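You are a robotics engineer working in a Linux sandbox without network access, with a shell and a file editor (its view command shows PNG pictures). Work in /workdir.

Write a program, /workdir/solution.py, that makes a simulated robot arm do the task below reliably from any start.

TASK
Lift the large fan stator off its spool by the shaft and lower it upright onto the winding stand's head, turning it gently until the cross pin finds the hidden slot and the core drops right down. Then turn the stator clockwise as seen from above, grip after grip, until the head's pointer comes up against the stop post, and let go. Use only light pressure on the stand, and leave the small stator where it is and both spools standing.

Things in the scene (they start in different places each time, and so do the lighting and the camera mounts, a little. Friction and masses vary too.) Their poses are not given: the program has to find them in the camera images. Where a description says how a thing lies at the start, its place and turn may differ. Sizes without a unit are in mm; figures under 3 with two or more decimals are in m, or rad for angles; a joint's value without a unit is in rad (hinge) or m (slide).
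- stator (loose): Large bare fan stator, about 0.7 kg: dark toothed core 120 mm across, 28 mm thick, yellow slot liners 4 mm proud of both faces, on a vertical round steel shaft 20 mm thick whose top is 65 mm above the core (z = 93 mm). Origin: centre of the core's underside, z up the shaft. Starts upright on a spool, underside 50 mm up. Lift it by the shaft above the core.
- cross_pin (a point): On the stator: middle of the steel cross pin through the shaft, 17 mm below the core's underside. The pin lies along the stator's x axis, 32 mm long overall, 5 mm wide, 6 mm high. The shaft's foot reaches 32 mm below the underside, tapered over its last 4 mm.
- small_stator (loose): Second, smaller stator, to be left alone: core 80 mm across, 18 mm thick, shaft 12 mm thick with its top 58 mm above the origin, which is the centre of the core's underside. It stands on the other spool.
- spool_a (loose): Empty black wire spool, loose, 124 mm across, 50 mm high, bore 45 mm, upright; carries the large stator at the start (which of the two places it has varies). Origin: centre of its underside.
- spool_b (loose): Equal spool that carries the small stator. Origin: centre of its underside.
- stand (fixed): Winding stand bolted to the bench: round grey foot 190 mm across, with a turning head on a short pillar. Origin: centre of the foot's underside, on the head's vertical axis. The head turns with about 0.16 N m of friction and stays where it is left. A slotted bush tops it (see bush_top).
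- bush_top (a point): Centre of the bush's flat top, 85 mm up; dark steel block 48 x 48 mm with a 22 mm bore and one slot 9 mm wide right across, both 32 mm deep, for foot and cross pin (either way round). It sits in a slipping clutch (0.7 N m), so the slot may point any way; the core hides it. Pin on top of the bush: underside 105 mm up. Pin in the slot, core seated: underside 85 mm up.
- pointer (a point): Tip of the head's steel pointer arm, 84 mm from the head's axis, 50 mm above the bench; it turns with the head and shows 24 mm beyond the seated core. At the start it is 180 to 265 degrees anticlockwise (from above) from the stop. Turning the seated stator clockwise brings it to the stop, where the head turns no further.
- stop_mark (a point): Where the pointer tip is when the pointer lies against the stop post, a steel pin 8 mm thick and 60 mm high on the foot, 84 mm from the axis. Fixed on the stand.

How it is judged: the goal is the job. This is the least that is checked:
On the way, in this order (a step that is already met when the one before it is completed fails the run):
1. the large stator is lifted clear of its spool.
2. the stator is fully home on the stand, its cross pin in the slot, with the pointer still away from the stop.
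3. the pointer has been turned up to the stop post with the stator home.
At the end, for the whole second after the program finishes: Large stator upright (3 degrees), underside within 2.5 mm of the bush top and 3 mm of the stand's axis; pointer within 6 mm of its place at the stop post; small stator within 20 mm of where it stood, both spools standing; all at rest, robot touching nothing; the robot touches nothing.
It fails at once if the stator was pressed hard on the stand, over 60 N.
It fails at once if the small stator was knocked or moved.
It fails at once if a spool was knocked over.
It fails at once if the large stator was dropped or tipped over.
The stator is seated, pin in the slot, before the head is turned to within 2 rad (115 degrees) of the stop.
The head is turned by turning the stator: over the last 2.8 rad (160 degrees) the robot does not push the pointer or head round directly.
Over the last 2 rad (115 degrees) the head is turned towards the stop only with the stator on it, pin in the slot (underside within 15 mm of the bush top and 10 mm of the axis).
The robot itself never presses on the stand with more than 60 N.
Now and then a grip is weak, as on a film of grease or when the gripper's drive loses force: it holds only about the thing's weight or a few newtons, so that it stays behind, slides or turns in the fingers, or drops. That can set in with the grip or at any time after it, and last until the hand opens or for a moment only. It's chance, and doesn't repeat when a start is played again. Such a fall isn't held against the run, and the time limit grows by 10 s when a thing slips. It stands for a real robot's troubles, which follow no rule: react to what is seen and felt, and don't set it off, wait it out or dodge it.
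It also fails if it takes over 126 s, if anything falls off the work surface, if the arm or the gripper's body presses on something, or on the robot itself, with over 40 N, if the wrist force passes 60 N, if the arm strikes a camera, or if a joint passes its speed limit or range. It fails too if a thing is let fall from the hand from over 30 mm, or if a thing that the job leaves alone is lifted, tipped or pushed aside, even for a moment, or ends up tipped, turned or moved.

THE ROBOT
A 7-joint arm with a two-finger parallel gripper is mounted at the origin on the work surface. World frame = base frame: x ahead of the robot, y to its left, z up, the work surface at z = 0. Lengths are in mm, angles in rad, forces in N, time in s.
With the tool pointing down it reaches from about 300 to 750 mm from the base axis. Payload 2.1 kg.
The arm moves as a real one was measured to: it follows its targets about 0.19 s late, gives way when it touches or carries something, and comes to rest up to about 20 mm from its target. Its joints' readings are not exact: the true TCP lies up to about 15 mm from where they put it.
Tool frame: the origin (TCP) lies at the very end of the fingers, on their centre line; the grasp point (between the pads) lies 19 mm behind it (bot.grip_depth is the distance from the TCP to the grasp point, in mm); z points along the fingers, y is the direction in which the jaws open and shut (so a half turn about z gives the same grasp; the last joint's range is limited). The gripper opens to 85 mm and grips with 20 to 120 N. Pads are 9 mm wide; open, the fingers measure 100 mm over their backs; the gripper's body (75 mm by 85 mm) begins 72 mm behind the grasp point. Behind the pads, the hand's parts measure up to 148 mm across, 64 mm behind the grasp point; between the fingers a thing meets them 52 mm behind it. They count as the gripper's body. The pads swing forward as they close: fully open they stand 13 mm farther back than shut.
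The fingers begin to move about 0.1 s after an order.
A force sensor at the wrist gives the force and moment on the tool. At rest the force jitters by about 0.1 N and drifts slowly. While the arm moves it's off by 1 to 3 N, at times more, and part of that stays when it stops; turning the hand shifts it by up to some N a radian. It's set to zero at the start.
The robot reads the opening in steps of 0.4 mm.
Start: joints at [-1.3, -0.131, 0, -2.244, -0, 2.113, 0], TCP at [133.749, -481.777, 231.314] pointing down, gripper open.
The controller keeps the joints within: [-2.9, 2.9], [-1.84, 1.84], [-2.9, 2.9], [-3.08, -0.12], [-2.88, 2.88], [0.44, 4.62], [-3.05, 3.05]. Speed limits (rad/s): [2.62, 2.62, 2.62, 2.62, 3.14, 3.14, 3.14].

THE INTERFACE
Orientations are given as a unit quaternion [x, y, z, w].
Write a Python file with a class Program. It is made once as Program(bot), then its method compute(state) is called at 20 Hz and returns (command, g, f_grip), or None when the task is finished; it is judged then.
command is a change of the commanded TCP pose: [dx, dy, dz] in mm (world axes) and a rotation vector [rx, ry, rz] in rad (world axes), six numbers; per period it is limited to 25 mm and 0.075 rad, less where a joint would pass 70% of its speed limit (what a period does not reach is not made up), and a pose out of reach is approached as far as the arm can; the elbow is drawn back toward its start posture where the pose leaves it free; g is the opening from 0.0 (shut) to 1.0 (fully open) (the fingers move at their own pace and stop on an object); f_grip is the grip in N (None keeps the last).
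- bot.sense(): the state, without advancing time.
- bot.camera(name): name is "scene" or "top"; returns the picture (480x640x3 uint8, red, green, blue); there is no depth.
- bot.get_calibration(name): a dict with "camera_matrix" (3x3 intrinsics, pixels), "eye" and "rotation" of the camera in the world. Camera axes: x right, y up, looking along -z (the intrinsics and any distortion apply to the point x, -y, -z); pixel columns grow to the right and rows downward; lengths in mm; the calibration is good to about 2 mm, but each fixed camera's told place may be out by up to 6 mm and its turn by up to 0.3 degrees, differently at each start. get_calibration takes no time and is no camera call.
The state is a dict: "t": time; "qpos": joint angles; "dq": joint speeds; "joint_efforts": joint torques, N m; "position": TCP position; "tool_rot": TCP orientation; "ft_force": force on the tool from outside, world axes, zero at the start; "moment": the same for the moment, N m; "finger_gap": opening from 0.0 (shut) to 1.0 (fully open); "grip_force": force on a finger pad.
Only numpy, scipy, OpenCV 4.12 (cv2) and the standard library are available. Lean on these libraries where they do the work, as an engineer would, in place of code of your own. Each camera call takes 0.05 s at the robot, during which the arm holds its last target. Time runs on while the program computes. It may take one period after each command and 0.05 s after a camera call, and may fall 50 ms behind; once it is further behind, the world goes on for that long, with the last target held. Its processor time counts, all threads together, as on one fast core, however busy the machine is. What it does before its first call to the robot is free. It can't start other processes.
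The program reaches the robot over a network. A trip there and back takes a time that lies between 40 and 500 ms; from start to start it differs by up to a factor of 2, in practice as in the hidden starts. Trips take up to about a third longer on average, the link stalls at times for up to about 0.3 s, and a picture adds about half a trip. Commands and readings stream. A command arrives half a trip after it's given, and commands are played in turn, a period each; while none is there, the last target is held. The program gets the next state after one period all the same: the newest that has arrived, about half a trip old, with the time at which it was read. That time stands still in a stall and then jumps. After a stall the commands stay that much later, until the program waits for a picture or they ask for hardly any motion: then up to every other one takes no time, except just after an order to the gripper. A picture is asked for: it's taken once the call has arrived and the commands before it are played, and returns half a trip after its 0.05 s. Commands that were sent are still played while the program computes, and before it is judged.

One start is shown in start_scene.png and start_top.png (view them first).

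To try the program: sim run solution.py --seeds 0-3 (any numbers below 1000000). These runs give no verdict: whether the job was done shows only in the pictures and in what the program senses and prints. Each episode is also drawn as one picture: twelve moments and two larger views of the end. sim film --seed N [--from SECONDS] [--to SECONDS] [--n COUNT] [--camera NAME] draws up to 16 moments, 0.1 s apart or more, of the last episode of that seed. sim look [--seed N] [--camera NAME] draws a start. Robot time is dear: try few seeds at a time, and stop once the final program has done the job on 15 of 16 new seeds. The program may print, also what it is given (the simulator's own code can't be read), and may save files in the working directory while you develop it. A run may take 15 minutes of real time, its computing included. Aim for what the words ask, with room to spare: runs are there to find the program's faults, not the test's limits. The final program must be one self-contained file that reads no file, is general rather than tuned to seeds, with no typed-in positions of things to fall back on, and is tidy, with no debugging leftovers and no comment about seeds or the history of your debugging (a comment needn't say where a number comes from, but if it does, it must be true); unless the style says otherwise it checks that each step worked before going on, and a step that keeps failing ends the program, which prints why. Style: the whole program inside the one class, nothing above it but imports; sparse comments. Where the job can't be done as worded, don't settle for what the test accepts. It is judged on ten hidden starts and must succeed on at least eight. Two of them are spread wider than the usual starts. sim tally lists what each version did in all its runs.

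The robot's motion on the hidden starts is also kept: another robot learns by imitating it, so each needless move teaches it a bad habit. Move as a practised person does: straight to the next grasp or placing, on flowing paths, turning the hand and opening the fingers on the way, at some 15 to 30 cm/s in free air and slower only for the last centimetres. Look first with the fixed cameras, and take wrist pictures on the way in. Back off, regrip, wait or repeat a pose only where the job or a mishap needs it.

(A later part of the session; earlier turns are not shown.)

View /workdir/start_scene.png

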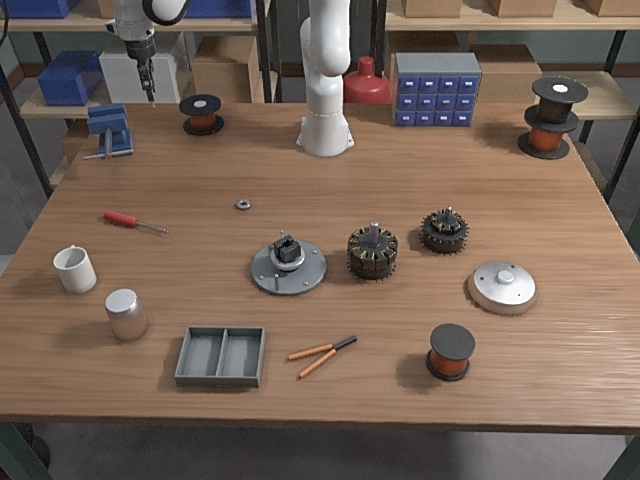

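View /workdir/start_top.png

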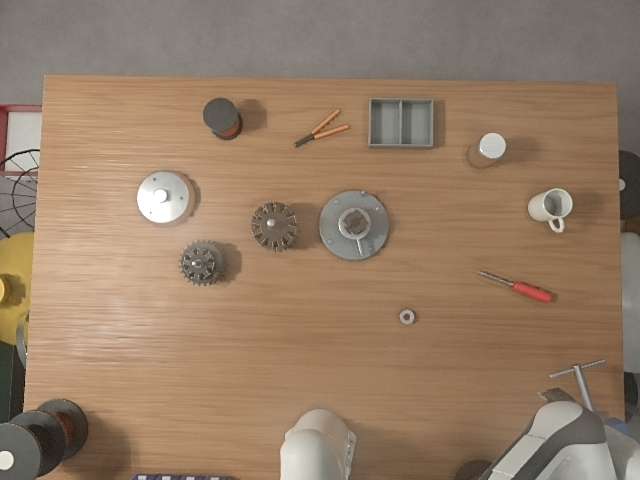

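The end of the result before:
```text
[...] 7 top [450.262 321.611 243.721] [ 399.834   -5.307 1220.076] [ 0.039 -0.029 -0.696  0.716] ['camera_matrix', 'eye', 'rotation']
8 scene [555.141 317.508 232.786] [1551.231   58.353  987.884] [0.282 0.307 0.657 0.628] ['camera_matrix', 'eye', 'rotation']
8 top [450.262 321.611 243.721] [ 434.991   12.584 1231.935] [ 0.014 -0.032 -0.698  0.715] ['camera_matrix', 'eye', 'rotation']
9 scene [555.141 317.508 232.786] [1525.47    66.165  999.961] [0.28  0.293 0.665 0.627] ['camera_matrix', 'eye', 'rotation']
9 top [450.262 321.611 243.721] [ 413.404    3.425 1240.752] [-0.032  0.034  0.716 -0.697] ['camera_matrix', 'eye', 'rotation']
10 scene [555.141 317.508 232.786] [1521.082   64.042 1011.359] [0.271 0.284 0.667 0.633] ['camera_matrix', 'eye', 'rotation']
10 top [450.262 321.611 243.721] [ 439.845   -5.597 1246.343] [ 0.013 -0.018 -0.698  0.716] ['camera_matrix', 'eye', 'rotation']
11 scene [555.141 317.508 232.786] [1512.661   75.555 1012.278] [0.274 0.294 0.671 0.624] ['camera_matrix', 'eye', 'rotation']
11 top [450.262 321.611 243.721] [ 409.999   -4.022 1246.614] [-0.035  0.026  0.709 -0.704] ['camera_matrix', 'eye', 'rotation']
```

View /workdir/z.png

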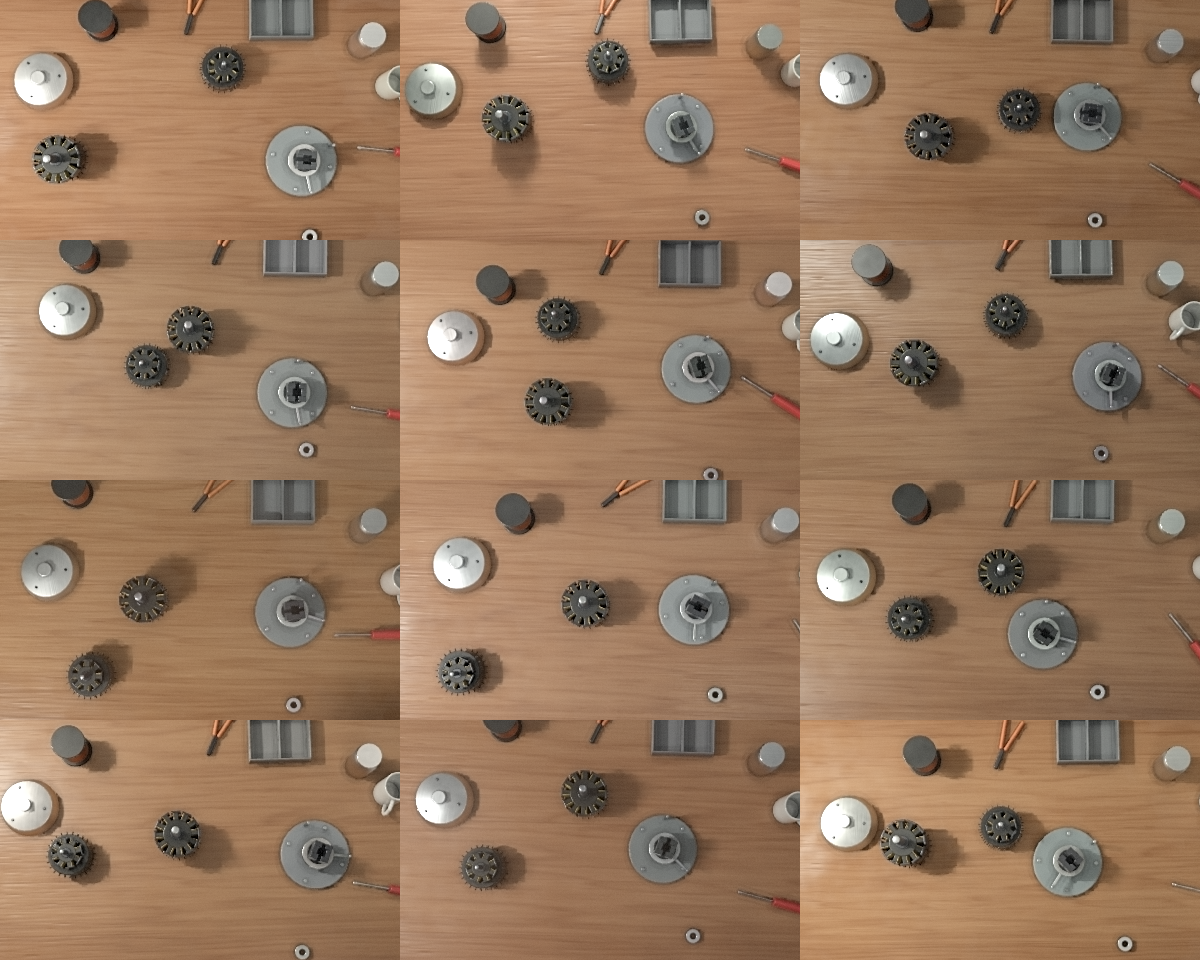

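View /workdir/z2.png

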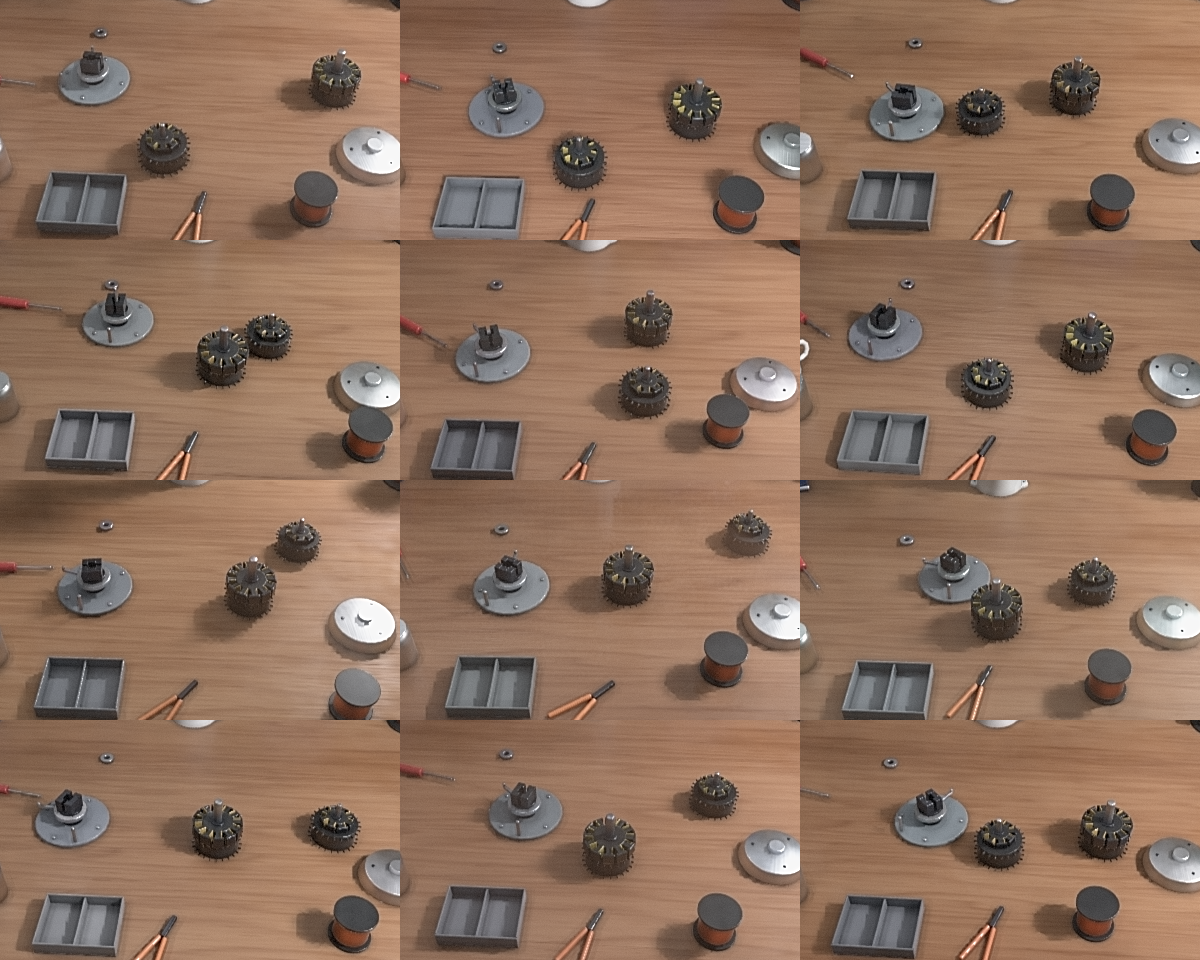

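```bash
cd /workdir; cat > dev/v.py <<'E'
import cv2,numpy as np,pickle
from scipy.spatial.transform import Rotation as Rot
from scipy import ndimage as ndi
np.set_printoptions(precision=2,suppress=True,linewidth=160)
def P(c):
    R=np.diag([1,-1,-1.])@Rot.from_quat(c['rotation']).as_matrix().T
    return c['camera_matrix']@np.c_[R,-R@c['eye']]
def proj(M,X):
    u=np.asarray(X)@M[:,:3].T+M[:,3]; return u[...,:2]/u[...,2:]
def rect(im,M,c,z,half,step,interp=cv2.INTER_CUBIC):
    a=np.arange(-half,half+step/2,step)
    X,Y=np.meshgrid(c[0]-a,c[1]-a,indexing='ij')
    uv=proj(M,np.stack([X,Y,0*X+z],-1)).astype(np.float32)
    return cv2.remap(im,uv[...,0],uv[...,1],interp)
def load(i): return pickle.load(open(f'/workdir/data/cap{i}.pkl','rb'))
def disc(r,step):
    n=int(r/step)+1;a=np.arange(-n,n+1)*step
    return np.hypot(*np.meshgrid(a,a))
def coarse(d):
    im,M=d['top'],P(d['top_cal']);c=(500,0)
    f=rect(im,M,c,10,500,2.5).astype(np.float32)
    g=(f[...,0]-f[...,2])/(f.sum(-1)+20)
    m=(g<0.01).astype(np.float32)
    r=disc(110,2.5);k=((r>55)&(r<92))*1.;k/=k.sum();k2=((r>99)&(r<110))*1.;k-=.5*k2/k2.sum()
    s=cv2.filter2D(m,-1,k);s[:40]=0;i,j=np.unravel_index(s.argmax(),s.shape)
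    st=np.array([1000-i*2.5,500-j*2.5])
    f=rect(im,M,c,80,500,2.5).astype(np.float32)
    y=np.log(f.sum(-1)+20)
    r=disc(75,2.5);k=((r>12)&(r<58))*1.;k/=-k.sum();k2=((r>64)&(r<75))*1.;k+=k2/k2.sum()
    s=cv2.filter2D(y,-1,k);s[:100]=0;s[-100:]=0
    out=[]
    for _ in range(2):
        i,j=np.unravel_index(s.argmax(),s.shape);out.append(np.array([1000-i*2.5,500-j*2.5]));cv2.circle(s,(int(j),int(i)),35,0,-1)
    return st,out
E
cd dev; python3 -c "
from v import *
rows=[]
for i in range(12):
    d=load(i);st,o=coarse(d);print(i,st,o)
    if i in(0,1,6,8):
      r=[]
      for n in('top','scene'):
        r+=[rect(d[n],P(d[n+'_cal']),st,10,105,.6),]
      for n in('top','scene'):
        r+=[rect(d[n],P(d[n+'_cal']),o[0],80,87.5,.5),]
      rows.append(np.hstack(r))
cv2.imwrite('../z.png',np.vstack(rows)[...,::-1])
"
```

View /workdir/z.png

```text
0 [ 452.5 -247.5] [array([682.5, -42.5]), array([465. , 292.5])]
1 [ 532.5 -180. ] [array([692.5,  10. ]), array([555., 275.])]
2 [ 577.5 -215. ] [array([577.5, -27.5]), array([507.5, 205. ])]
3 [ 457.5 -202.5] [array([510. , 177.5]), array([610. ,  72.5])]
4 [ 542.5 -220. ] [array([657.5, 147.5]), array([442.5, 172.5])]
5 [ 500. -265.] [array([650.,   5.]), array([535., 240.])]
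6 [ 535. -230.] [array([360. , 287.5]), array([552.5, 165. ])]
7 [ 537.5 -205. ] [array([355. , 347.5]), array([535.,  80.])]
8 [ 467.5 -102.5] [array([495. , 237.5]), array([620.,  15.])]
9 [ 522.5 -287.5] [array([507.5, 322.5]), array([575.,  85.])]
10 [ 507.5 -155. ] [array([647.5,  60. ]), array([447.5, 310. ])]
11 [ 497.5 -140. ] [array([580.,  35.]), array([517.5, 222.5])]
```

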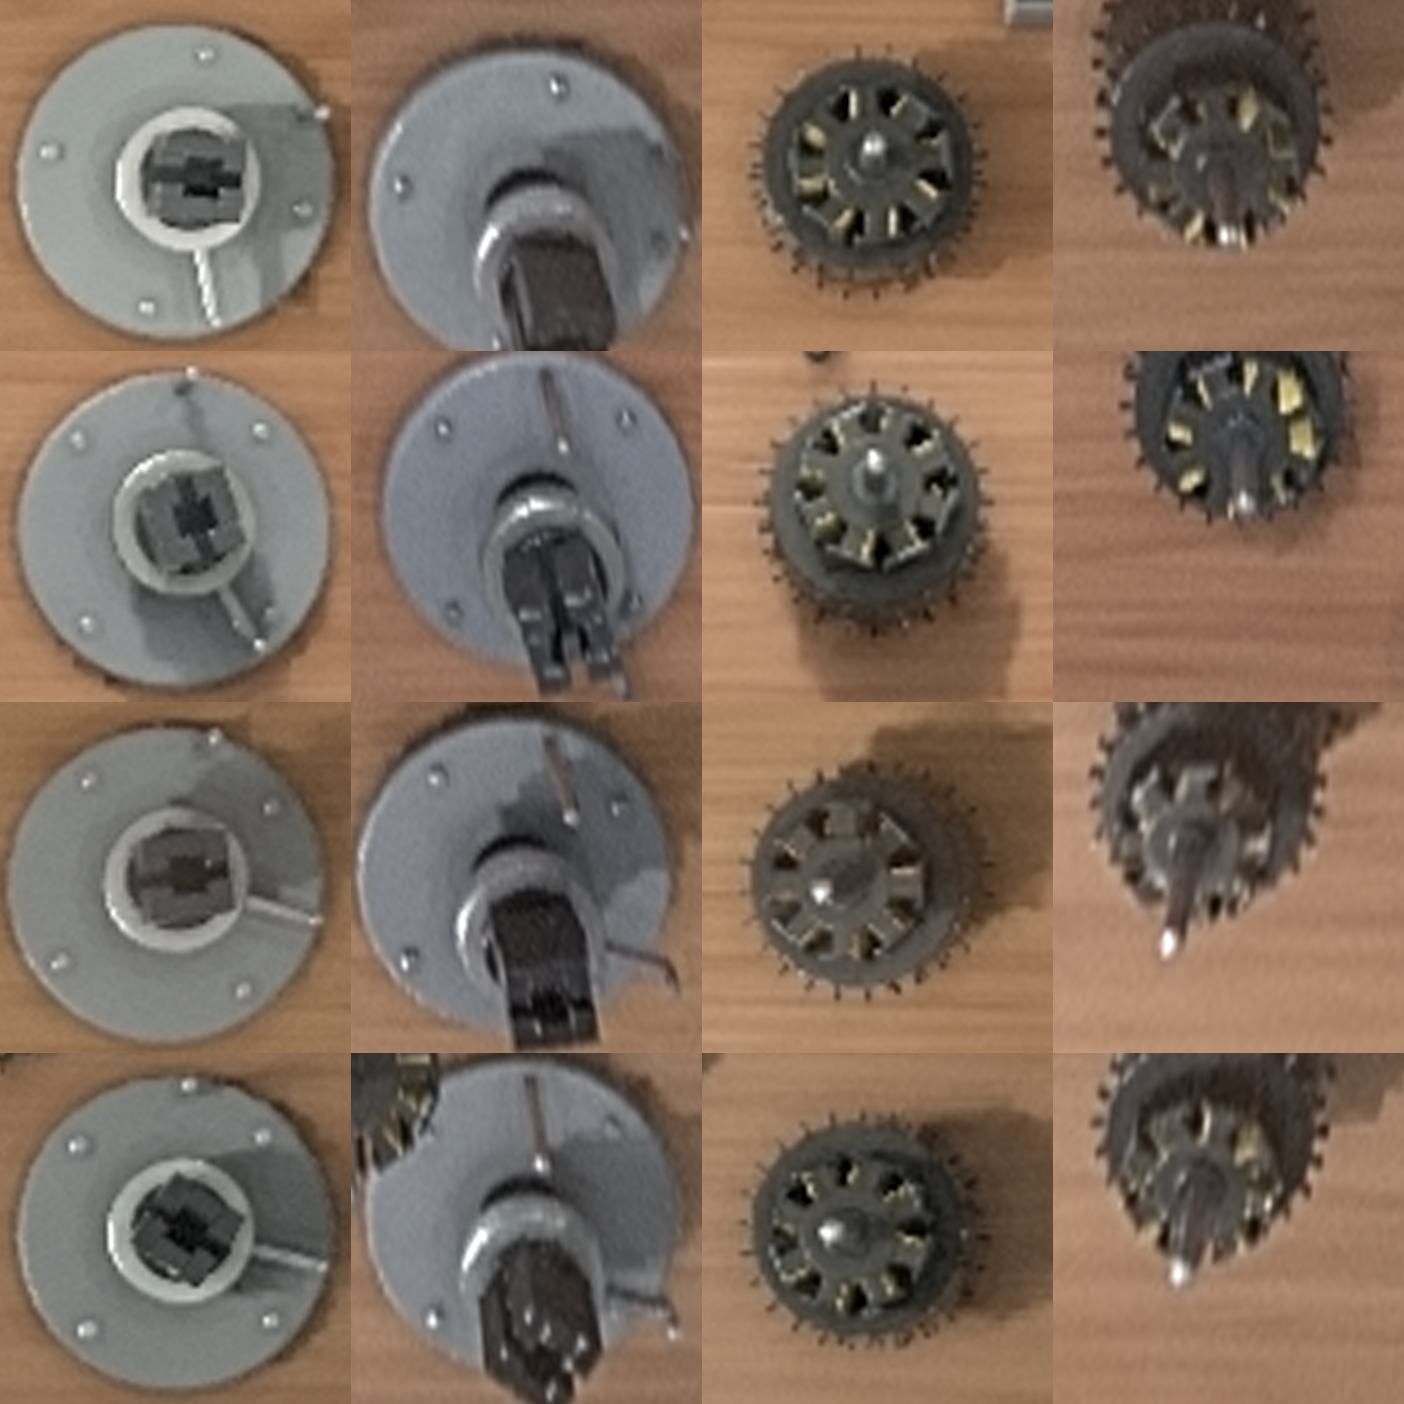

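```bash
cd /workdir/dev; python3 -c "
from v import *
T=[]
for i in range(12):
    d=load(i);st,o=coarse(d)
    c=o[1]
    T.append(np.hstack([rect(d[n],P(d[n+'_cal']),c,80,90,.75) for n in('top','scene')]))
g=lambda L:np.vstack([np.hstack(L[i:i+3]) for i in range(0,12,3)])
cv2.imwrite('../z.png',g(T)[...,::-1])
"
```

View /workdir/z.png

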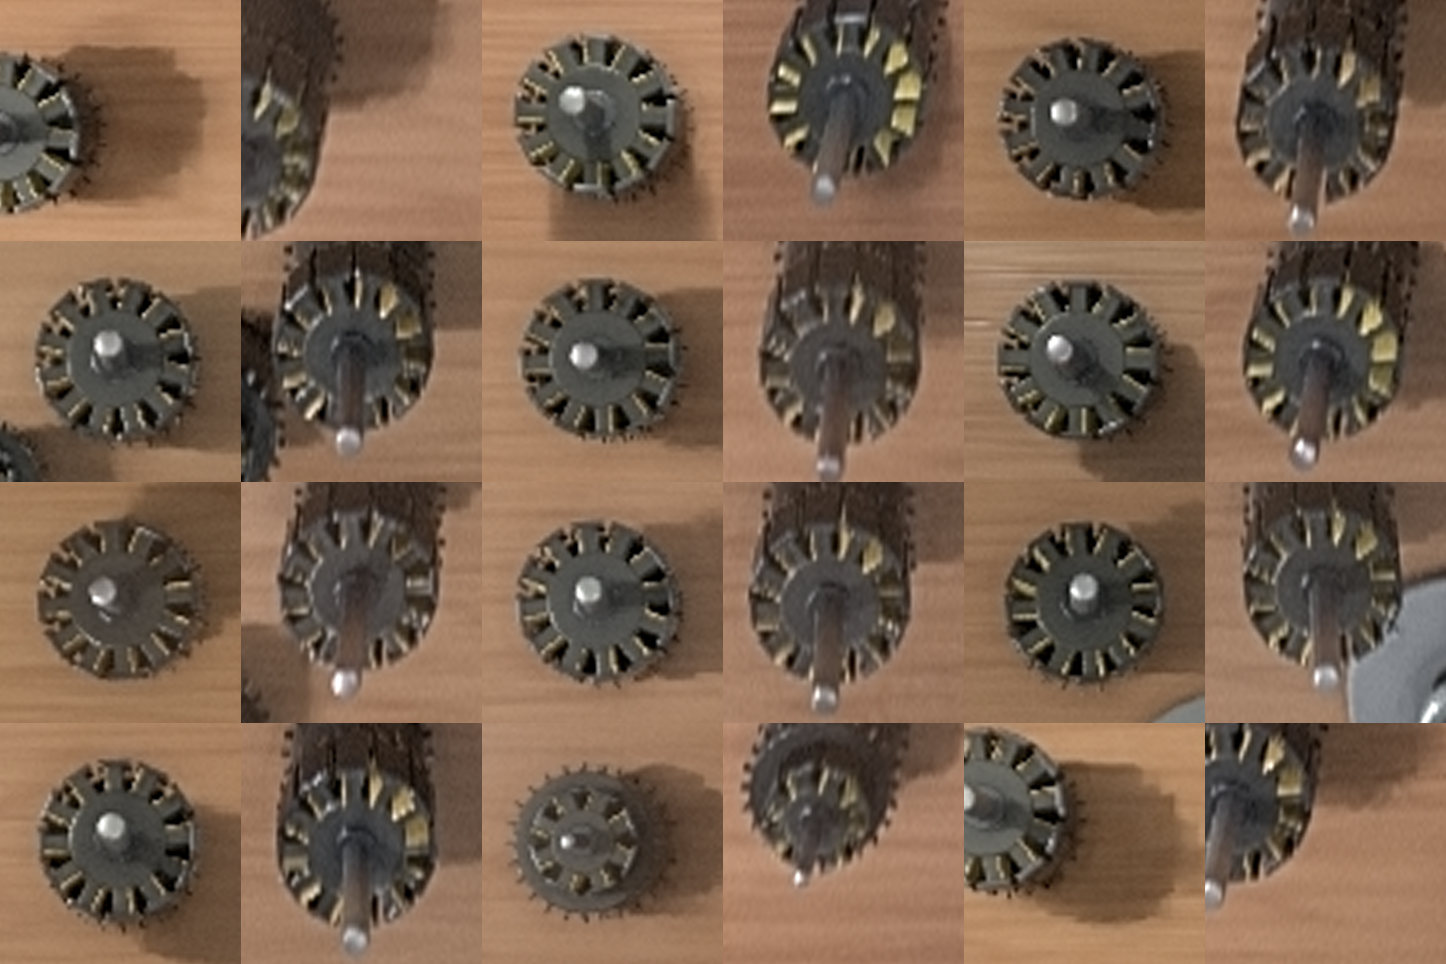

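```bash
cd /workdir/dev; cat >> v.py <<'E'
def find_large(d):
    im,M=d['top'],P(d['top_cal']);c=(500,0)
    f=np.log(rect(im,M,c,80,500,2.5).astype(np.float32).sum(-1)+20)
    h=np.log(rect(im,M,c,143,500,2.5).astype(np.float32).sum(-1)+20)
    a=np.arange(-30,31)*2.5;X,Y=np.meshgrid(a,a);r=np.hypot(X,Y);th=np.arctan2(Y,X)
    ring=((r>38)&(r<54))*1.;ring/=ring.sum()
    F=lambda i,k:cv2.filter2D(i,-1,k)
    har=sum(np.hypot(F(f,ring*np.cos(n*th)),F(f,ring*np.sin(n*th))) for n in(12,24))
    n=lambda m:m/m.sum()
    top=F(h,n(r<8)-n((r>13)&(r<20)))
    s=har*np.maximum(top,0)
    i,j=np.unravel_index(s.argmax(),s.shape);b=s.max();cv2.circle(s,(int(j),int(i)),12,0,-1)
    return np.array([1000-i*2.5,500-j*2.5]),b,s.max(),har[i,j],top[i,j]
E
python3 -c "
from v import *
for i in range(12): print(i,find_large(load(i)))
"
cat > ex1.py <<'E'
import sys; sys.path.insert(0,'/workdir/dev')
import numpy as np, pickle, cv2
from scipy.spatial.transform import Rotation as Rot
exec(open('/workdir/dev/v.py').read())
class Program:
    def __init__(s,bot):
        s.bot=bot;s.log=[];s.pics=[];s.g=1.;s.gen=s.run();s.cmd=None
    def compute(s,st):
        s.st=st
        if s.cmd is None: s.cmd=np.r_[st['position'],-1.3]
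        s.log.append((st,s.cmd.copy()))
        c=next(s.gen,None)
        if c is None:
            pickle.dump((s.log,s.pics),open('/workdir/data/ex1_%d.pkl'%s.id,'wb'));print(s.id);return None
        d=c-s.cmd;s.cmd=c.copy()
        return np.r_[d[:3],0,0,d[3]],s.g,40
    def snap(s):
        d={}
        for n in('scene','top'):
            d[n]=s.bot.camera(n);d[n+'_cal']=s.bot.get_calibration(n)
        d['st']=s.bot.sense();d['cmd']=s.cmd.copy();s.pics.append(d);return d
    def move(s,g,T,w=0.6):
        a=s.cmd.copy();n=int(T*20);g=np.array(g,float)
        for k in range(1,n+1):
            u=k/n;yield a+(g-a)*(3*u*u-2*u**3)
        for k in range(int(w*20)): yield g
    def run(s):
        d=s.snap();p=find_large(d)[0];q=coarse(d)[0];s.id=int(p[0])
        yield from s.move([*p,190,np.pi/2],3.6,1.2);s.snap()
        for dd in ([4,0,0],[0,4,0],[0,0,-4]):
            yield from s.move(s.cmd+np.r_[dd,0],.2,.8)
        yield from s.move([*p,190,2.9],1.6,.8);s.snap()
        yield from s.move([*q,230,2.3],2,.8);s.snap()
        yield from s.move([*q,170,2.3],1,.8);s.snap()
        yield from s.move([*q,170,-.8],3.4,.8);s.snap()
E
cd ..; sim run dev/ex1.py --seeds 2-3
```

```text
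0 (array([455., 385.]), np.float32(0.428943), np.float32(0.07961795), np.float32(0.49653834), np.float32(0.86386687))
1 (array([560., 280.]), np.float32(0.30180946), np.float32(0.054891918), np.float32(0.40303084), np.float32(0.7488495))
2 (array([507.5, 210. ]), np.float32(0.46730664), np.float32(0.058580156), np.float32(0.5465554), np.float32(0.85500324))
3 (array([612.5,  77.5]), np.float32(0.48014078), np.float32(0.043754596), np.float32(0.56615263), np.float32(0.8480766))
4 (array([445., 175.]), np.float32(0.41079783), np.float32(0.064624615), np.float32(0.5088327), np.float32(0.8073338))
5 (array([537.5, 245. ]), np.float32(0.37604848), np.float32(0.06453293), np.float32(0.48791075), np.float32(0.7707321))
6 (array([552.5, 167.5]), np.float32(0.2139989), np.float32(0.044352576), np.float32(0.2726692), np.float32(0.78482974))
7 (array([535.,  85.]), np.float32(0.4871437), np.float32(0.06434184), np.float32(0.61669874), np.float32(0.78992164))
8 (array([620.,  15.]), np.float32(0.6914551), np.float32(0.06490232), np.float32(0.6572163), np.float32(1.0520967))
9 (array([577.5,  87.5]), np.float32(0.52469647), np.float32(0.07098593), np.float32(0.5622851), np.float32(0.9331502))
10 (array([647.5,  65. ]), np.float32(0.2264228), np.float32(0.042918842), np.float32(0.29605168), np.float32(0.76480836))
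11 (array([542.5, 297.5]), np.float32(0.3794391), np.float32(0.06275318), np.float32(0.50493157), np.float32(0.75146633))
seed 2: ran (25.86 s, 0.23 s of it while the program computed)
  peaks (forces smoothed over 0.04 s; joint_speed as a share of its limit): {'wrist_N': 0.94, 'joint_speed': 0.43}
  printed:
    507
seed 3: ran (26.11 s, 0.13 s of it while the program computed)
  peaks (forces smoothed over 0.04 s; joint_speed as a share of its limit): {'wrist_N': 0.66, 'joint_speed': 0.43}
  printed:
    612
seed 2 drawn, picture: /workdir/pics/film_14_2.png
seed 3 drawn, picture: /workdir/pics/film_14_3.png
2 run
```

```bash
cd /workdir/dev; python3 -c "import matplotlib; print(matplotlib.__version__)"; cat > show1.py <<'E'
from v import *
def yaw(st):
    R=Rot.from_quat(st['tool_rot']).as_matrix();return np.arctan2(R[1,0],R[0,0]),R[:2,2]
for id in (507,612):
    log,pics=pickle.load(open(f'../data/ex1_{id}.pkl','rb'))
    if id==507:
      for st,c in log[::4]:
        y,tl=yaw(st)
        print('%.2f'%st['t'],c,st['position']-c[:3],'%.3f'%(y-c[3]),tl*57.3,st['ft_force'],st['moment'],'%.2f'%st['qpos'][6])
    rows=[]
    for n in('scene','top'):
        r=[]
        for d in pics[1:]:
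            p=d['st']['position'];M=P(d[n+'_cal']);u=proj(M,p+[0,0,20]);
            im=cv2.getRectSubPix(d[n],(100,130),tuple(np.round(u)+.5));im=cv2.resize(im,None,fx=3,fy=3,interpolation=cv2.INTER_CUBIC)
            v=(proj(M,p)-np.round(u)+[49.5,64.5])*3;cv2.circle(im,tuple(int(x) for x in v),2,(255,0,0),-1)
            r.append(im)
        rows.append(np.hstack(r))
    cv2.imwrite(f'../z{id}.png',np.vstack(rows)[...,::-1])
cv2.imwrite('../z.png',np.vstack([cv2.imread('../z507.png'),cv2.imread('../z612.png')]))
E
python3 show1.py
```

View /workdir/z.png

```text
0.00 [ 133.75 -481.7   229.58   -1.3 ] [0. 0. 0.] 0.000 [-0.05  0.18] [0. 0. 0.] [ 0.    0.01 -0.  ] 0.00
1.07 [ 137.08 -475.53  229.23   -1.27] [-3.35 -6.16  0.35] -0.026 [-0.05  0.19] [ 0.04 -0.14  0.05] [-0.   -0.01  0.  ] -0.00
1.27 [ 146.56 -457.98  228.22   -1.2 ] [-12.85 -23.72   1.36] -0.098 [-0.05  0.18] [-0.02 -0.06  0.17] [-0.    0.01 -0.02] -0.00
1.48 [ 161.43 -430.46  226.65   -1.09] [-26.88 -50.4    2.32] -0.205 [-0.07  0.26] [-0.01 -0.42 -0.62] [-0.03  0.04  0.  ] -0.01
1.68 [ 180.92 -394.4   224.58   -0.94] [-37.7  -75.88  -0.35] -0.293 [-0.33  0.85] [-0.26 -1.06 -0.76] [-0.07  0.02 -0.01] -0.04
1.88 [ 204.24 -351.23  222.11   -0.76] [-46.53 -97.09  -0.21] -0.375 [-0.68  1.21] [-0.27 -1.19  0.97] [-0.06  0.01  0.01] -0.10
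2.08 [ 230.65 -302.37  219.32   -0.56] [ -53.7  -112.69    2.09] -0.438 [-1.04  1.25] [ 0.79 -0.66 -1.22] [-0.05  0.01  0.01] -0.18
2.27 [ 259.36 -249.23  216.28   -0.34] [ -58.07 -123.56    3.98] -0.487 [-1.11  1.21] [ 1.13 -0.87  0.1 ] [-0.02 -0.   -0.  ] -0.27
2.47 [ 289.61 -193.25  213.07   -0.1 ] [ -61.83 -133.11    5.07] -0.532 [-1.08  1.01] [-0.59 -0.94 -0.6 ] [-0.02  0.01 -0.  ] -0.36
2.67 [ 320.62 -135.85  209.79    0.14] [ -63.06 -137.31    5.68] -0.556 [-0.94  0.63] [-1.61  0.17 -0.98] [-0.01  0.02 -0.01] -0.45
2.88 [351.64 -78.44 206.5    0.37] [ -62.58 -135.1     6.11] -0.557 [-0.74  0.21] [-1.    0.71 -0.48] [ 0.01  0.02 -0.01] -0.53
3.08 [381.89 -22.46 203.3    0.61] [ -63.04 -128.84    6.9 ] -0.543 [-0.7  -0.04] [ 0.25  0.69 -0.41] [ 0.01  0.03 -0.01] -0.61
3.27 [410.6   30.67 200.26   0.83] [ -70.19 -124.57    7.82] -0.537 [-0.88 -0.3 ] [ 0.04  0.39 -1.69] [ 0.04  0.05 -0.  ] -0.68
3.48 [437.    79.54 197.47   1.03] [ -73.93 -118.39    8.93] -0.506 [-0.37 -1.02] [-1.84  0.52 -0.61] [0.03 0.08 0.01] -0.75
3.67 [460.33 122.71 194.99   1.21] [ -70.36 -108.16   10.02] -0.464 [ 0.13 -0.85] [-1.19 -2.16  1.15] [ 0.03  0.08 -0.02] -0.83
3.88 [479.81 158.76 192.93   1.36] [-63.61 -93.55   9.3 ] -0.409 [ 0.09 -0.24] [-0.86  1.37  1.72] [ 0.02  0.06 -0.01] -0.91
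4.06 [494.68 186.28 191.36   1.47] [-56.48 -80.91   7.84] -0.352 [-0.15 -0.19] [ 1.79  0.25 -2.1 ] [0.   0.06 0.01] -0.97
4.27 [504.17 203.83 190.35   1.55] [-43.88 -59.17   5.51] -0.258 [-0.39 -0.16] [ 1.04  0.85 -0.13] [-0.01  0.05  0.  ] -1.03
4.47 [507.5  210.   190.     1.57] [-28.38 -33.56   2.53] -0.153 [-0.36 -0.01] [-1.49  1.5   1.06] [-0.02  0.03  0.  ] -1.09
4.67 [507.5  210.   190.     1.57] [-15.42 -10.83  -0.49] -0.067 [-0.27  0.24] [-0.14  0.59  0.99] [-0.    0.04  0.01] -1.12
4.88 [507.5  210.   190.     1.57] [-8.05  0.19 -2.61] -0.027 [-0.26  0.47] [0.32 0.29 0.15] [-0.02  0.03  0.  ] -1.14
5.08 [507.5  210.   190.     1.57] [-5.52  0.72 -3.28] -0.020 [-0.27  0.53] [-0.19  0.14 -0.32] [-0.06  0.04  0.01] -1.15
5.28 [507.5  210.   190.     1.57] [-4.86  0.14 -3.06] -0.018 [-0.21  0.48] [-0.32 -0.01  0.09] [-0.06  0.06 -0.01] -1.15
5.47 [507.5  210.   190.     1.57] [-4.86  0.22 -3.17] -0.018 [-0.2   0.42] [-0.45  0.12  0.12] [-0.07  0.05  0.  ] -1.15
5.67 [507.5  210.   190.     1.57] [-4.76  0.11 -3.23] -0.017 [-0.18  0.37] [-0.45  0.05  0.11] [-0.06  0.06 -0.  ] -1.15
6.74 [511.5  210.   190.     1.57] [-8.56 -0.11 -3.35] -0.016 [-0.15  0.26] [-0.41  0.05  0.22] [-0.06  0.06 -0.01] -1.15
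6.94 [511.5  210.   190.     1.57] [-8.5  -0.14 -3.3 ] -0.016 [-0.14  0.26] [-0.36  0.18  0.26] [-0.04  0.05 -0.  ] -1.15
7.15 [511.5  210.   190.     1.57] [-6.32 -0.5  -2.24] -0.017 [0.01 0.31] [0.06 0.13 0.47] [-0.06  0.06  0.01] -1.16
7.34 [511.5  210.   190.     1.57] [-4.79 -0.71 -2.26] -0.017 [0.05 0.32] [-0.92  0.21  0.03] [-0.06  0.04  0.01] -1.16
7.53 [511.5  210.   190.     1.57] [-4.69 -0.57 -2.61] -0.017 [0.03 0.28] [-0.5   0.17  0.18] [-0.06  0.06 -0.01] -1.16
7.74 [511.5  214.   190.     1.57] [-4.62 -4.56 -2.62] -0.016 [0.05 0.24] [-0.67  0.2  -0.03] [-0.04  0.06  0.  ] -1.16
7.95 [511.5  214.   190.     1.57] [-4.51 -4.67 -2.61] -0.016 [0.07 0.21] [-0.7   0.05 -0.  ] [-0.06  0.06  0.  ] -1.16
8.15 [511.5  214.   190.     1.57] [-4.54 -2.24 -2.38] -0.012 [0.12 0.21] [-0.34 -0.12  0.35] [-0.05  0.07  0.01] -1.16
8.34 [511.5  214.   190.     1.57] [-4.53 -0.73 -2.51] -0.009 [0.13 0.2 ] [-0.5   0.21 -0.03] [-0.05  0.05 -0.  ] -1.16
8.54 [511.5  214.   190.     1.57] [-4.26 -1.14 -2.63] -0.010 [0.14 0.17] [-0.14  0.11 -0.05] [-0.06  0.07  0.  ] -1.16
8.74 [511.5  214.   186.     1.57] [-4.14 -1.35  1.39] -0.010 [0.15 0.14] [-0.26  0.01 -0.18] [-0.04  0.06 -0.01] -1.16
8.94 [511.5  214.   186.     1.57] [-4.09 -1.4   1.36] -0.010 [0.16 0.12] [-0.36 -0.02 -0.03] [-0.05  0.06  0.  ] -1.16
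9.15 [511.5  214.   186.     1.57] [-4.54 -1.58 -0.42] -0.010 [-0.01  0.04] [-0.06 -0.46 -0.2 ] [-0.05  0.06  0.  ] -1.16
9.34 [511.5  214.   186.     1.57] [-4.97 -1.84 -2.24] -0.010 [-0.18 -0.04] [-0.21  0.09  0.04] [-0.05  0.05  0.  ] -1.16
9.54 [511.5  214.   186.     1.57] [-4.99 -1.93 -2.42] -0.010 [-0.19 -0.07] [-0.4  -0.12 -0.02] [-0.04  0.04  0.01] -1.16
9.74 [511.33 213.83 186.17   1.63] [-4.79 -1.79 -2.58] -0.067 [-0.18 -0.09] [-0.29 -0.06  0.04] [-0.04  0.06 -0.  ] -1.16
9.94 [510.88 213.38 186.62   1.78] [-4.33 -1.39 -3.07] -0.218 [-0.18 -0.11] [-0.44 -0.21  0.09] [-0.04  0.05 -0.  ] -1.16
10.14 [510.23 212.73 187.27   1.99] [-3.77 -0.56 -3.71] -0.392 [-0.17 -0.12] [-0.24  0.03 -0.32] [-0.03  0.06 -0.01] -1.20
10.34 [509.5  212.   188.     2.24] [-2.86 -0.23 -4.43] -0.510 [-0.17 -0.13] [-0.17  0.07  0.14] [-0.06  0.05  0.  ] -1.32
10.54 [508.77 211.27 188.73   2.48] [-1.95  0.07 -5.19] -0.560 [-0.17 -0.13] [-0.26  0.4  -0.47] [-0.07  0.03 -0.  ] -1.52
10.74 [508.12 210.62 189.38   2.69] [-1.24  0.58 -5.81] -0.538 [-0.16 -0.13] [ 0.22  0.11 -0.01] [-0.05  0.04  0.01] -1.75
10.94 [507.67 210.17 189.83   2.84] [-0.74  0.95 -6.26] -0.446 [-0.16 -0.13] [-0.56 -0.49  0.37] [-0.06  0.02  0.01] -2.00
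11.14 [507.5 210.  190.    2.9] [-0.51  0.92 -6.45] -0.282 [-0.17 -0.14] [-0.9   0.34 -0.42] [-0.08  0.01  0.  ] -2.22
11.34 [507.5 210.  190.    2.9] [-0.38  0.62 -6.45] -0.116 [-0.16 -0.14] [-0.81 -0.18 -0.26] [-0.08  0.   -0.  ] -2.38
11.55 [507.5 210.  190.    2.9] [-0.2   0.21 -6.44] -0.032 [-0.16 -0.14] [-0.29 -0.26  0.22] [-0.08 -0.02  0.01] -2.47
11.74 [507.5 210.  190.    2.9] [-0.08 -0.09 -6.45] -0.017 [-0.16 -0.15] [-0.33 -0.1   0.1 ] [-0.07 -0.02  0.01] -2.48
11.94 [507.5 210.  190.    2.9] [-0.13 -0.03 -6.48] -0.014 [-0.16 -0.16] [-0.16 -0.26  0.09] [-0.07 -0.    0.02] -2.49
13.00 [509.46 198.1  191.12   2.88] [-2.07 11.82 -7.62] 0.003 [-0.15 -0.2 ] [-0.05 -0.31  0.03] [-0.07  0.01  0.  ] -2.49
13.21 [514.78 165.8  194.16   2.84] [ -7.34  44.01 -10.65] 0.048 [-0.14 -0.2 ] [-0.22 -0.16 -0.07] [-0.06  0.   -0.01] -2.49
13.41 [522.62 118.2  198.64   2.77] [-12.84  85.8  -15.18] 0.105 [-0.14 -0.24] [-0.94  0.47 -0.42] [-0.01  0.03  0.  ] -2.49
13.62 [532.14  60.4  204.08   2.69] [-13.09 118.04 -18.82] 0.149 [-0.04 -0.36] [-0.27 -0.81  1.02] [0.01 0.01 0.  ] -2.50
13.81 [542.5  -2.5 210.    2.6] [-12.78 136.42 -20.02] 0.179 [-0.04 -0.5 ] [-0.29 -0.42  0.26] [-0.02 -0.   -0.01] -2.52
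14.00 [552.86 -65.4  215.92   2.51] [-14.16 142.45 -20.05] 0.193 [-0.02 -0.57] [-1.27 -0.81  0.43] [-0.05 -0.01  0.  ] -2.55
14.21 [ 562.38 -123.2   221.36    2.43] [-18.43 132.97 -20.96] 0.184 [ 0.06 -0.62] [-1.54 -0.2  -0.26] [-0.07  0.02 -0.  ] -2.59
14.41 [ 570.22 -170.8   225.84    2.36] [-23.58 116.42 -16.68] 0.163 [ 0.26 -0.75] [-0.09 -1.34 -0.7 ] [-0.1   0.04  0.  ] -2.62
14.60 [ 575.54 -203.1   228.88    2.32] [-24.03  92.6   -9.97] 0.129 [ 0.48 -0.78] [-1.51  0.3   1.3 ] [-0.1   0.05  0.  ] -2.64
14.80 [ 577.5 -215.   230.     2.3] [-18.88  54.92  -6.3 ] 0.073 [ 0.44 -0.77] [-1.24 -0.56  0.5 ] [-0.12  0.04 -0.  ] -2.66
15.01 [ 577.5 -215.   230.     2.3] [-11.73  17.26  -4.66] 0.019 [ 0.24 -0.82] [-1.05 -1.24  0.58] [-0.12  0.05 -0.01] -2.67
15.21 [ 577.5 -215.   230.     2.3] [-7.07 -1.36 -4.45] -0.007 [ 0.05 -0.93] [ 0.13  0.2  -0.46] [-0.14  0.04  0.01] -2.68
15.40 [ 577.5 -215.   230.     2.3] [-4.74 -2.9  -4.82] -0.008 [-0.02 -0.92] [-0.23 -0.08  0.29] [-0.09  0.05 -0.  ] -2.68
15.61 [ 577.5 -215.   230.     2.3] [-3.43 -0.43 -4.62] -0.004 [ 0.04 -0.73] [-0.55  0.1   0.45] [-0.06  0.04  0.01] -2.68
16.66 [ 577.5  -215.    223.76    2.3 ] [-2.89  0.09  1.4 ] -0.004 [ 0.17 -0.38] [-0.38  0.21  0.24] [-0.08  0.02  0.01] -2.68
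16.85 [ 577.5  -215.    208.88    2.3 ] [-2.89  0.13 16.26] -0.004 [ 0.17 -0.37] [-0.46  0.01  0.33] [-0.09  0.05  0.02] -2.68
17.05 [ 577.5  -215.    191.12    2.3 ] [-2.97  0.68 32.45] -0.004 [ 0.06 -0.24] [-0.38  0.22  0.48] [-0.08  0.05  0.01] -2.68
17.26 [ 577.5  -215.    176.24    2.3 ] [-4.76  1.28 37.34] -0.004 [-0.81  0.1 ] [-0.13  0.39  0.31] [-0.09  0.02  0.  ] -2.68
17.46 [ 577.5 -215.   170.     2.3] [-4.93  1.09 26.54] -0.004 [-1.4   0.25] [-0.48 -0.18 -1.12] [-0.11  0.    0.  ] -2.68
17.66 [ 577.5 -215.   170.     2.3] [-4.67  0.85  8.66] -0.004 [-1.57  0.26] [-1.04 -0.47 -0.09] [-0.09  0.01 -0.01] -2.68
17.86 [ 577.5 -215.   170.     2.3] [-4.75  1.05 -0.94] -0.004 [-1.68  0.35] [-0.71  0.21  0.04] [-0.09 -0.01  0.01] -2.68
18.07 [ 577.5 -215.   170.     2.3] [-4.49  1.32 -1.69] -0.004 [-1.63  0.47] [-0.33 -0.09  0.24] [-0.1  -0.01 -0.01] -2.68
18.26 [ 577.5 -215.   170.     2.3] [-4.31  1.59 -1.8 ] -0.004 [-1.58  0.57] [-0.16  0.1   0.39] [-0.12  0.02  0.02] -2.68
19.47 [ 577.5  -215.    170.      2.27] [-4.01  2.29 -2.06] 0.027 [-1.49  0.81] [-0.38  0.14  0.24] [-0.12  0.01  0.02] -2.68
19.67 [ 577.5  -215.    170.      2.18] [-4.01  2.28 -2.05] 0.115 [-1.49  0.82] [-0.4   0.06  0.22] [-0.11  0.01  0.  ] -2.68
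19.87 [ 577.5  -215.    170.      2.04] [-4.23  1.69 -2.07] 0.242 [-1.48  0.84] [-0.64  0.35 -0.14] [-0.11  0.01 -0.01] -2.67
20.07 [ 577.5  -215.    170.      1.87] [-4.39  1.25 -2.07] 0.353 [-1.48  0.84] [-0.42 -0.05  0.26] [-0.12  0.    0.  ] -2.60
20.27 [ 577.5  -215.    170.      1.65] [-4.38  1.24 -2.09] 0.445 [-1.48  0.84] [-0.2   0.7  -0.31] [-0.11  0.01  0.01] -2.48
20.47 [ 577.5  -215.    170.      1.41] [-4.3   1.2  -2.05] 0.518 [-1.46  0.83] [-0.61  0.55  0.64] [-0.1   0.05  0.  ] -2.32
20.66 [ 577.5  -215.    170.      1.16] [-4.25  1.02 -1.99] 0.584 [-1.45  0.81] [-0.03  0.97  0.78] [-0.1   0.03  0.  ] -2.12
20.87 [ 577.5  -215.    170.      0.89] [-4.42  0.08 -1.77] 0.614 [-1.48  0.61] [-0.75 -1.13 -0.03] [-0.09  0.05 -0.01] -1.88
21.06 [ 577.5  -215.    170.      0.61] [-4.47 -0.59 -1.47] 0.647 [-1.52  0.37] [-0.31  0.96  0.69] [-0.05  0.05  0.01] -1.64
21.27 [ 577.5  -215.    170.      0.34] [-4.32 -1.1  -1.05] 0.641 [-1.51  0.17] [-0.94  1.35 -0.44] [-0.04  0.04 -0.  ] -1.37
21.47 [ 577.5  -215.    170.      0.09] [-4.04 -1.26 -0.6 ] 0.628 [-1.45  0.13] [-0.85 -0.28  0.03] [-0.03  0.05 -0.01] -1.10
21.67 [ 577.5  -215.    170.     -0.15] [-3.76 -1.4  -0.19] 0.597 [-1.38  0.09] [-1.    0.23  0.71] [-0.01  0.03 -0.  ] -0.83
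21.86 [ 577.5  -215.    170.     -0.37] [-3.53 -1.55  0.18] 0.559 [-1.32  0.04] [ 0.66 -0.98  0.4 ] [ 0.03  0.03 -0.01] -0.59
22.07 [ 577.5  -215.    170.     -0.54] [-3.35 -1.76  0.56] 0.483 [-1.28 -0.01] [ 0.87 -0.56  1.09] [ 0.01  0.02 -0.01] -0.33
22.27 [ 577.5  -215.    170.     -0.68] [-3.27 -1.93  0.78] 0.400 [-1.25 -0.04] [-0.28 -0.73  0.04] [0.02 0.02 0.01] -0.12
22.47 [ 577.5  -215.    170.     -0.77] [-3.23 -2.13  0.89] 0.300 [-1.24 -0.08] [-0.21 -0.41 -0.27] [ 0.02 -0.01  0.  ] 0.07
22.67 [ 577.5 -215.   170.    -0.8] [-3.18 -2.16  0.91] 0.182 [-1.23 -0.08] [-0.1  -0.15 -0.12] [ 0.02 -0.02 -0.01] 0.22
22.87 [ 577.5 -215.   170.    -0.8] [-3.17 -2.16  0.92] 0.081 [-1.23 -0.08] [-0.22  0.03  0.04] [ 0.02 -0.03  0.  ] 0.32
23.07 [ 577.5 -215.   170.    -0.8] [-3.14 -2.17  0.94] 0.033 [-1.22 -0.09] [-0.24  0.25 -0.03] [ 0.03 -0.04 -0.01] 0.37
23.27 [ 577.5 -215.   170.    -0.8] [-3.   -1.87  0.86] 0.022 [-1.21 -0.05] [ 0.05 -0.09  0.16] [ 0.02 -0.03 -0.  ] 0.38
23.47 [ 577.5 -215.   170.    -0.8] [-2.57 -0.98  0.54] 0.020 [-1.14  0.13] [-0.16 -0.07  0.27] [ 0.01 -0.02  0.  ] 0.38
Traceback (most recent call last):
  File "<string>", line 1, in <module>
    import matplotlib; print(matplotlib.__version__)
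    ^^^^^^^^^^^^^^^^^
ModuleNotFoundError: No module named 'matplotlib'
```

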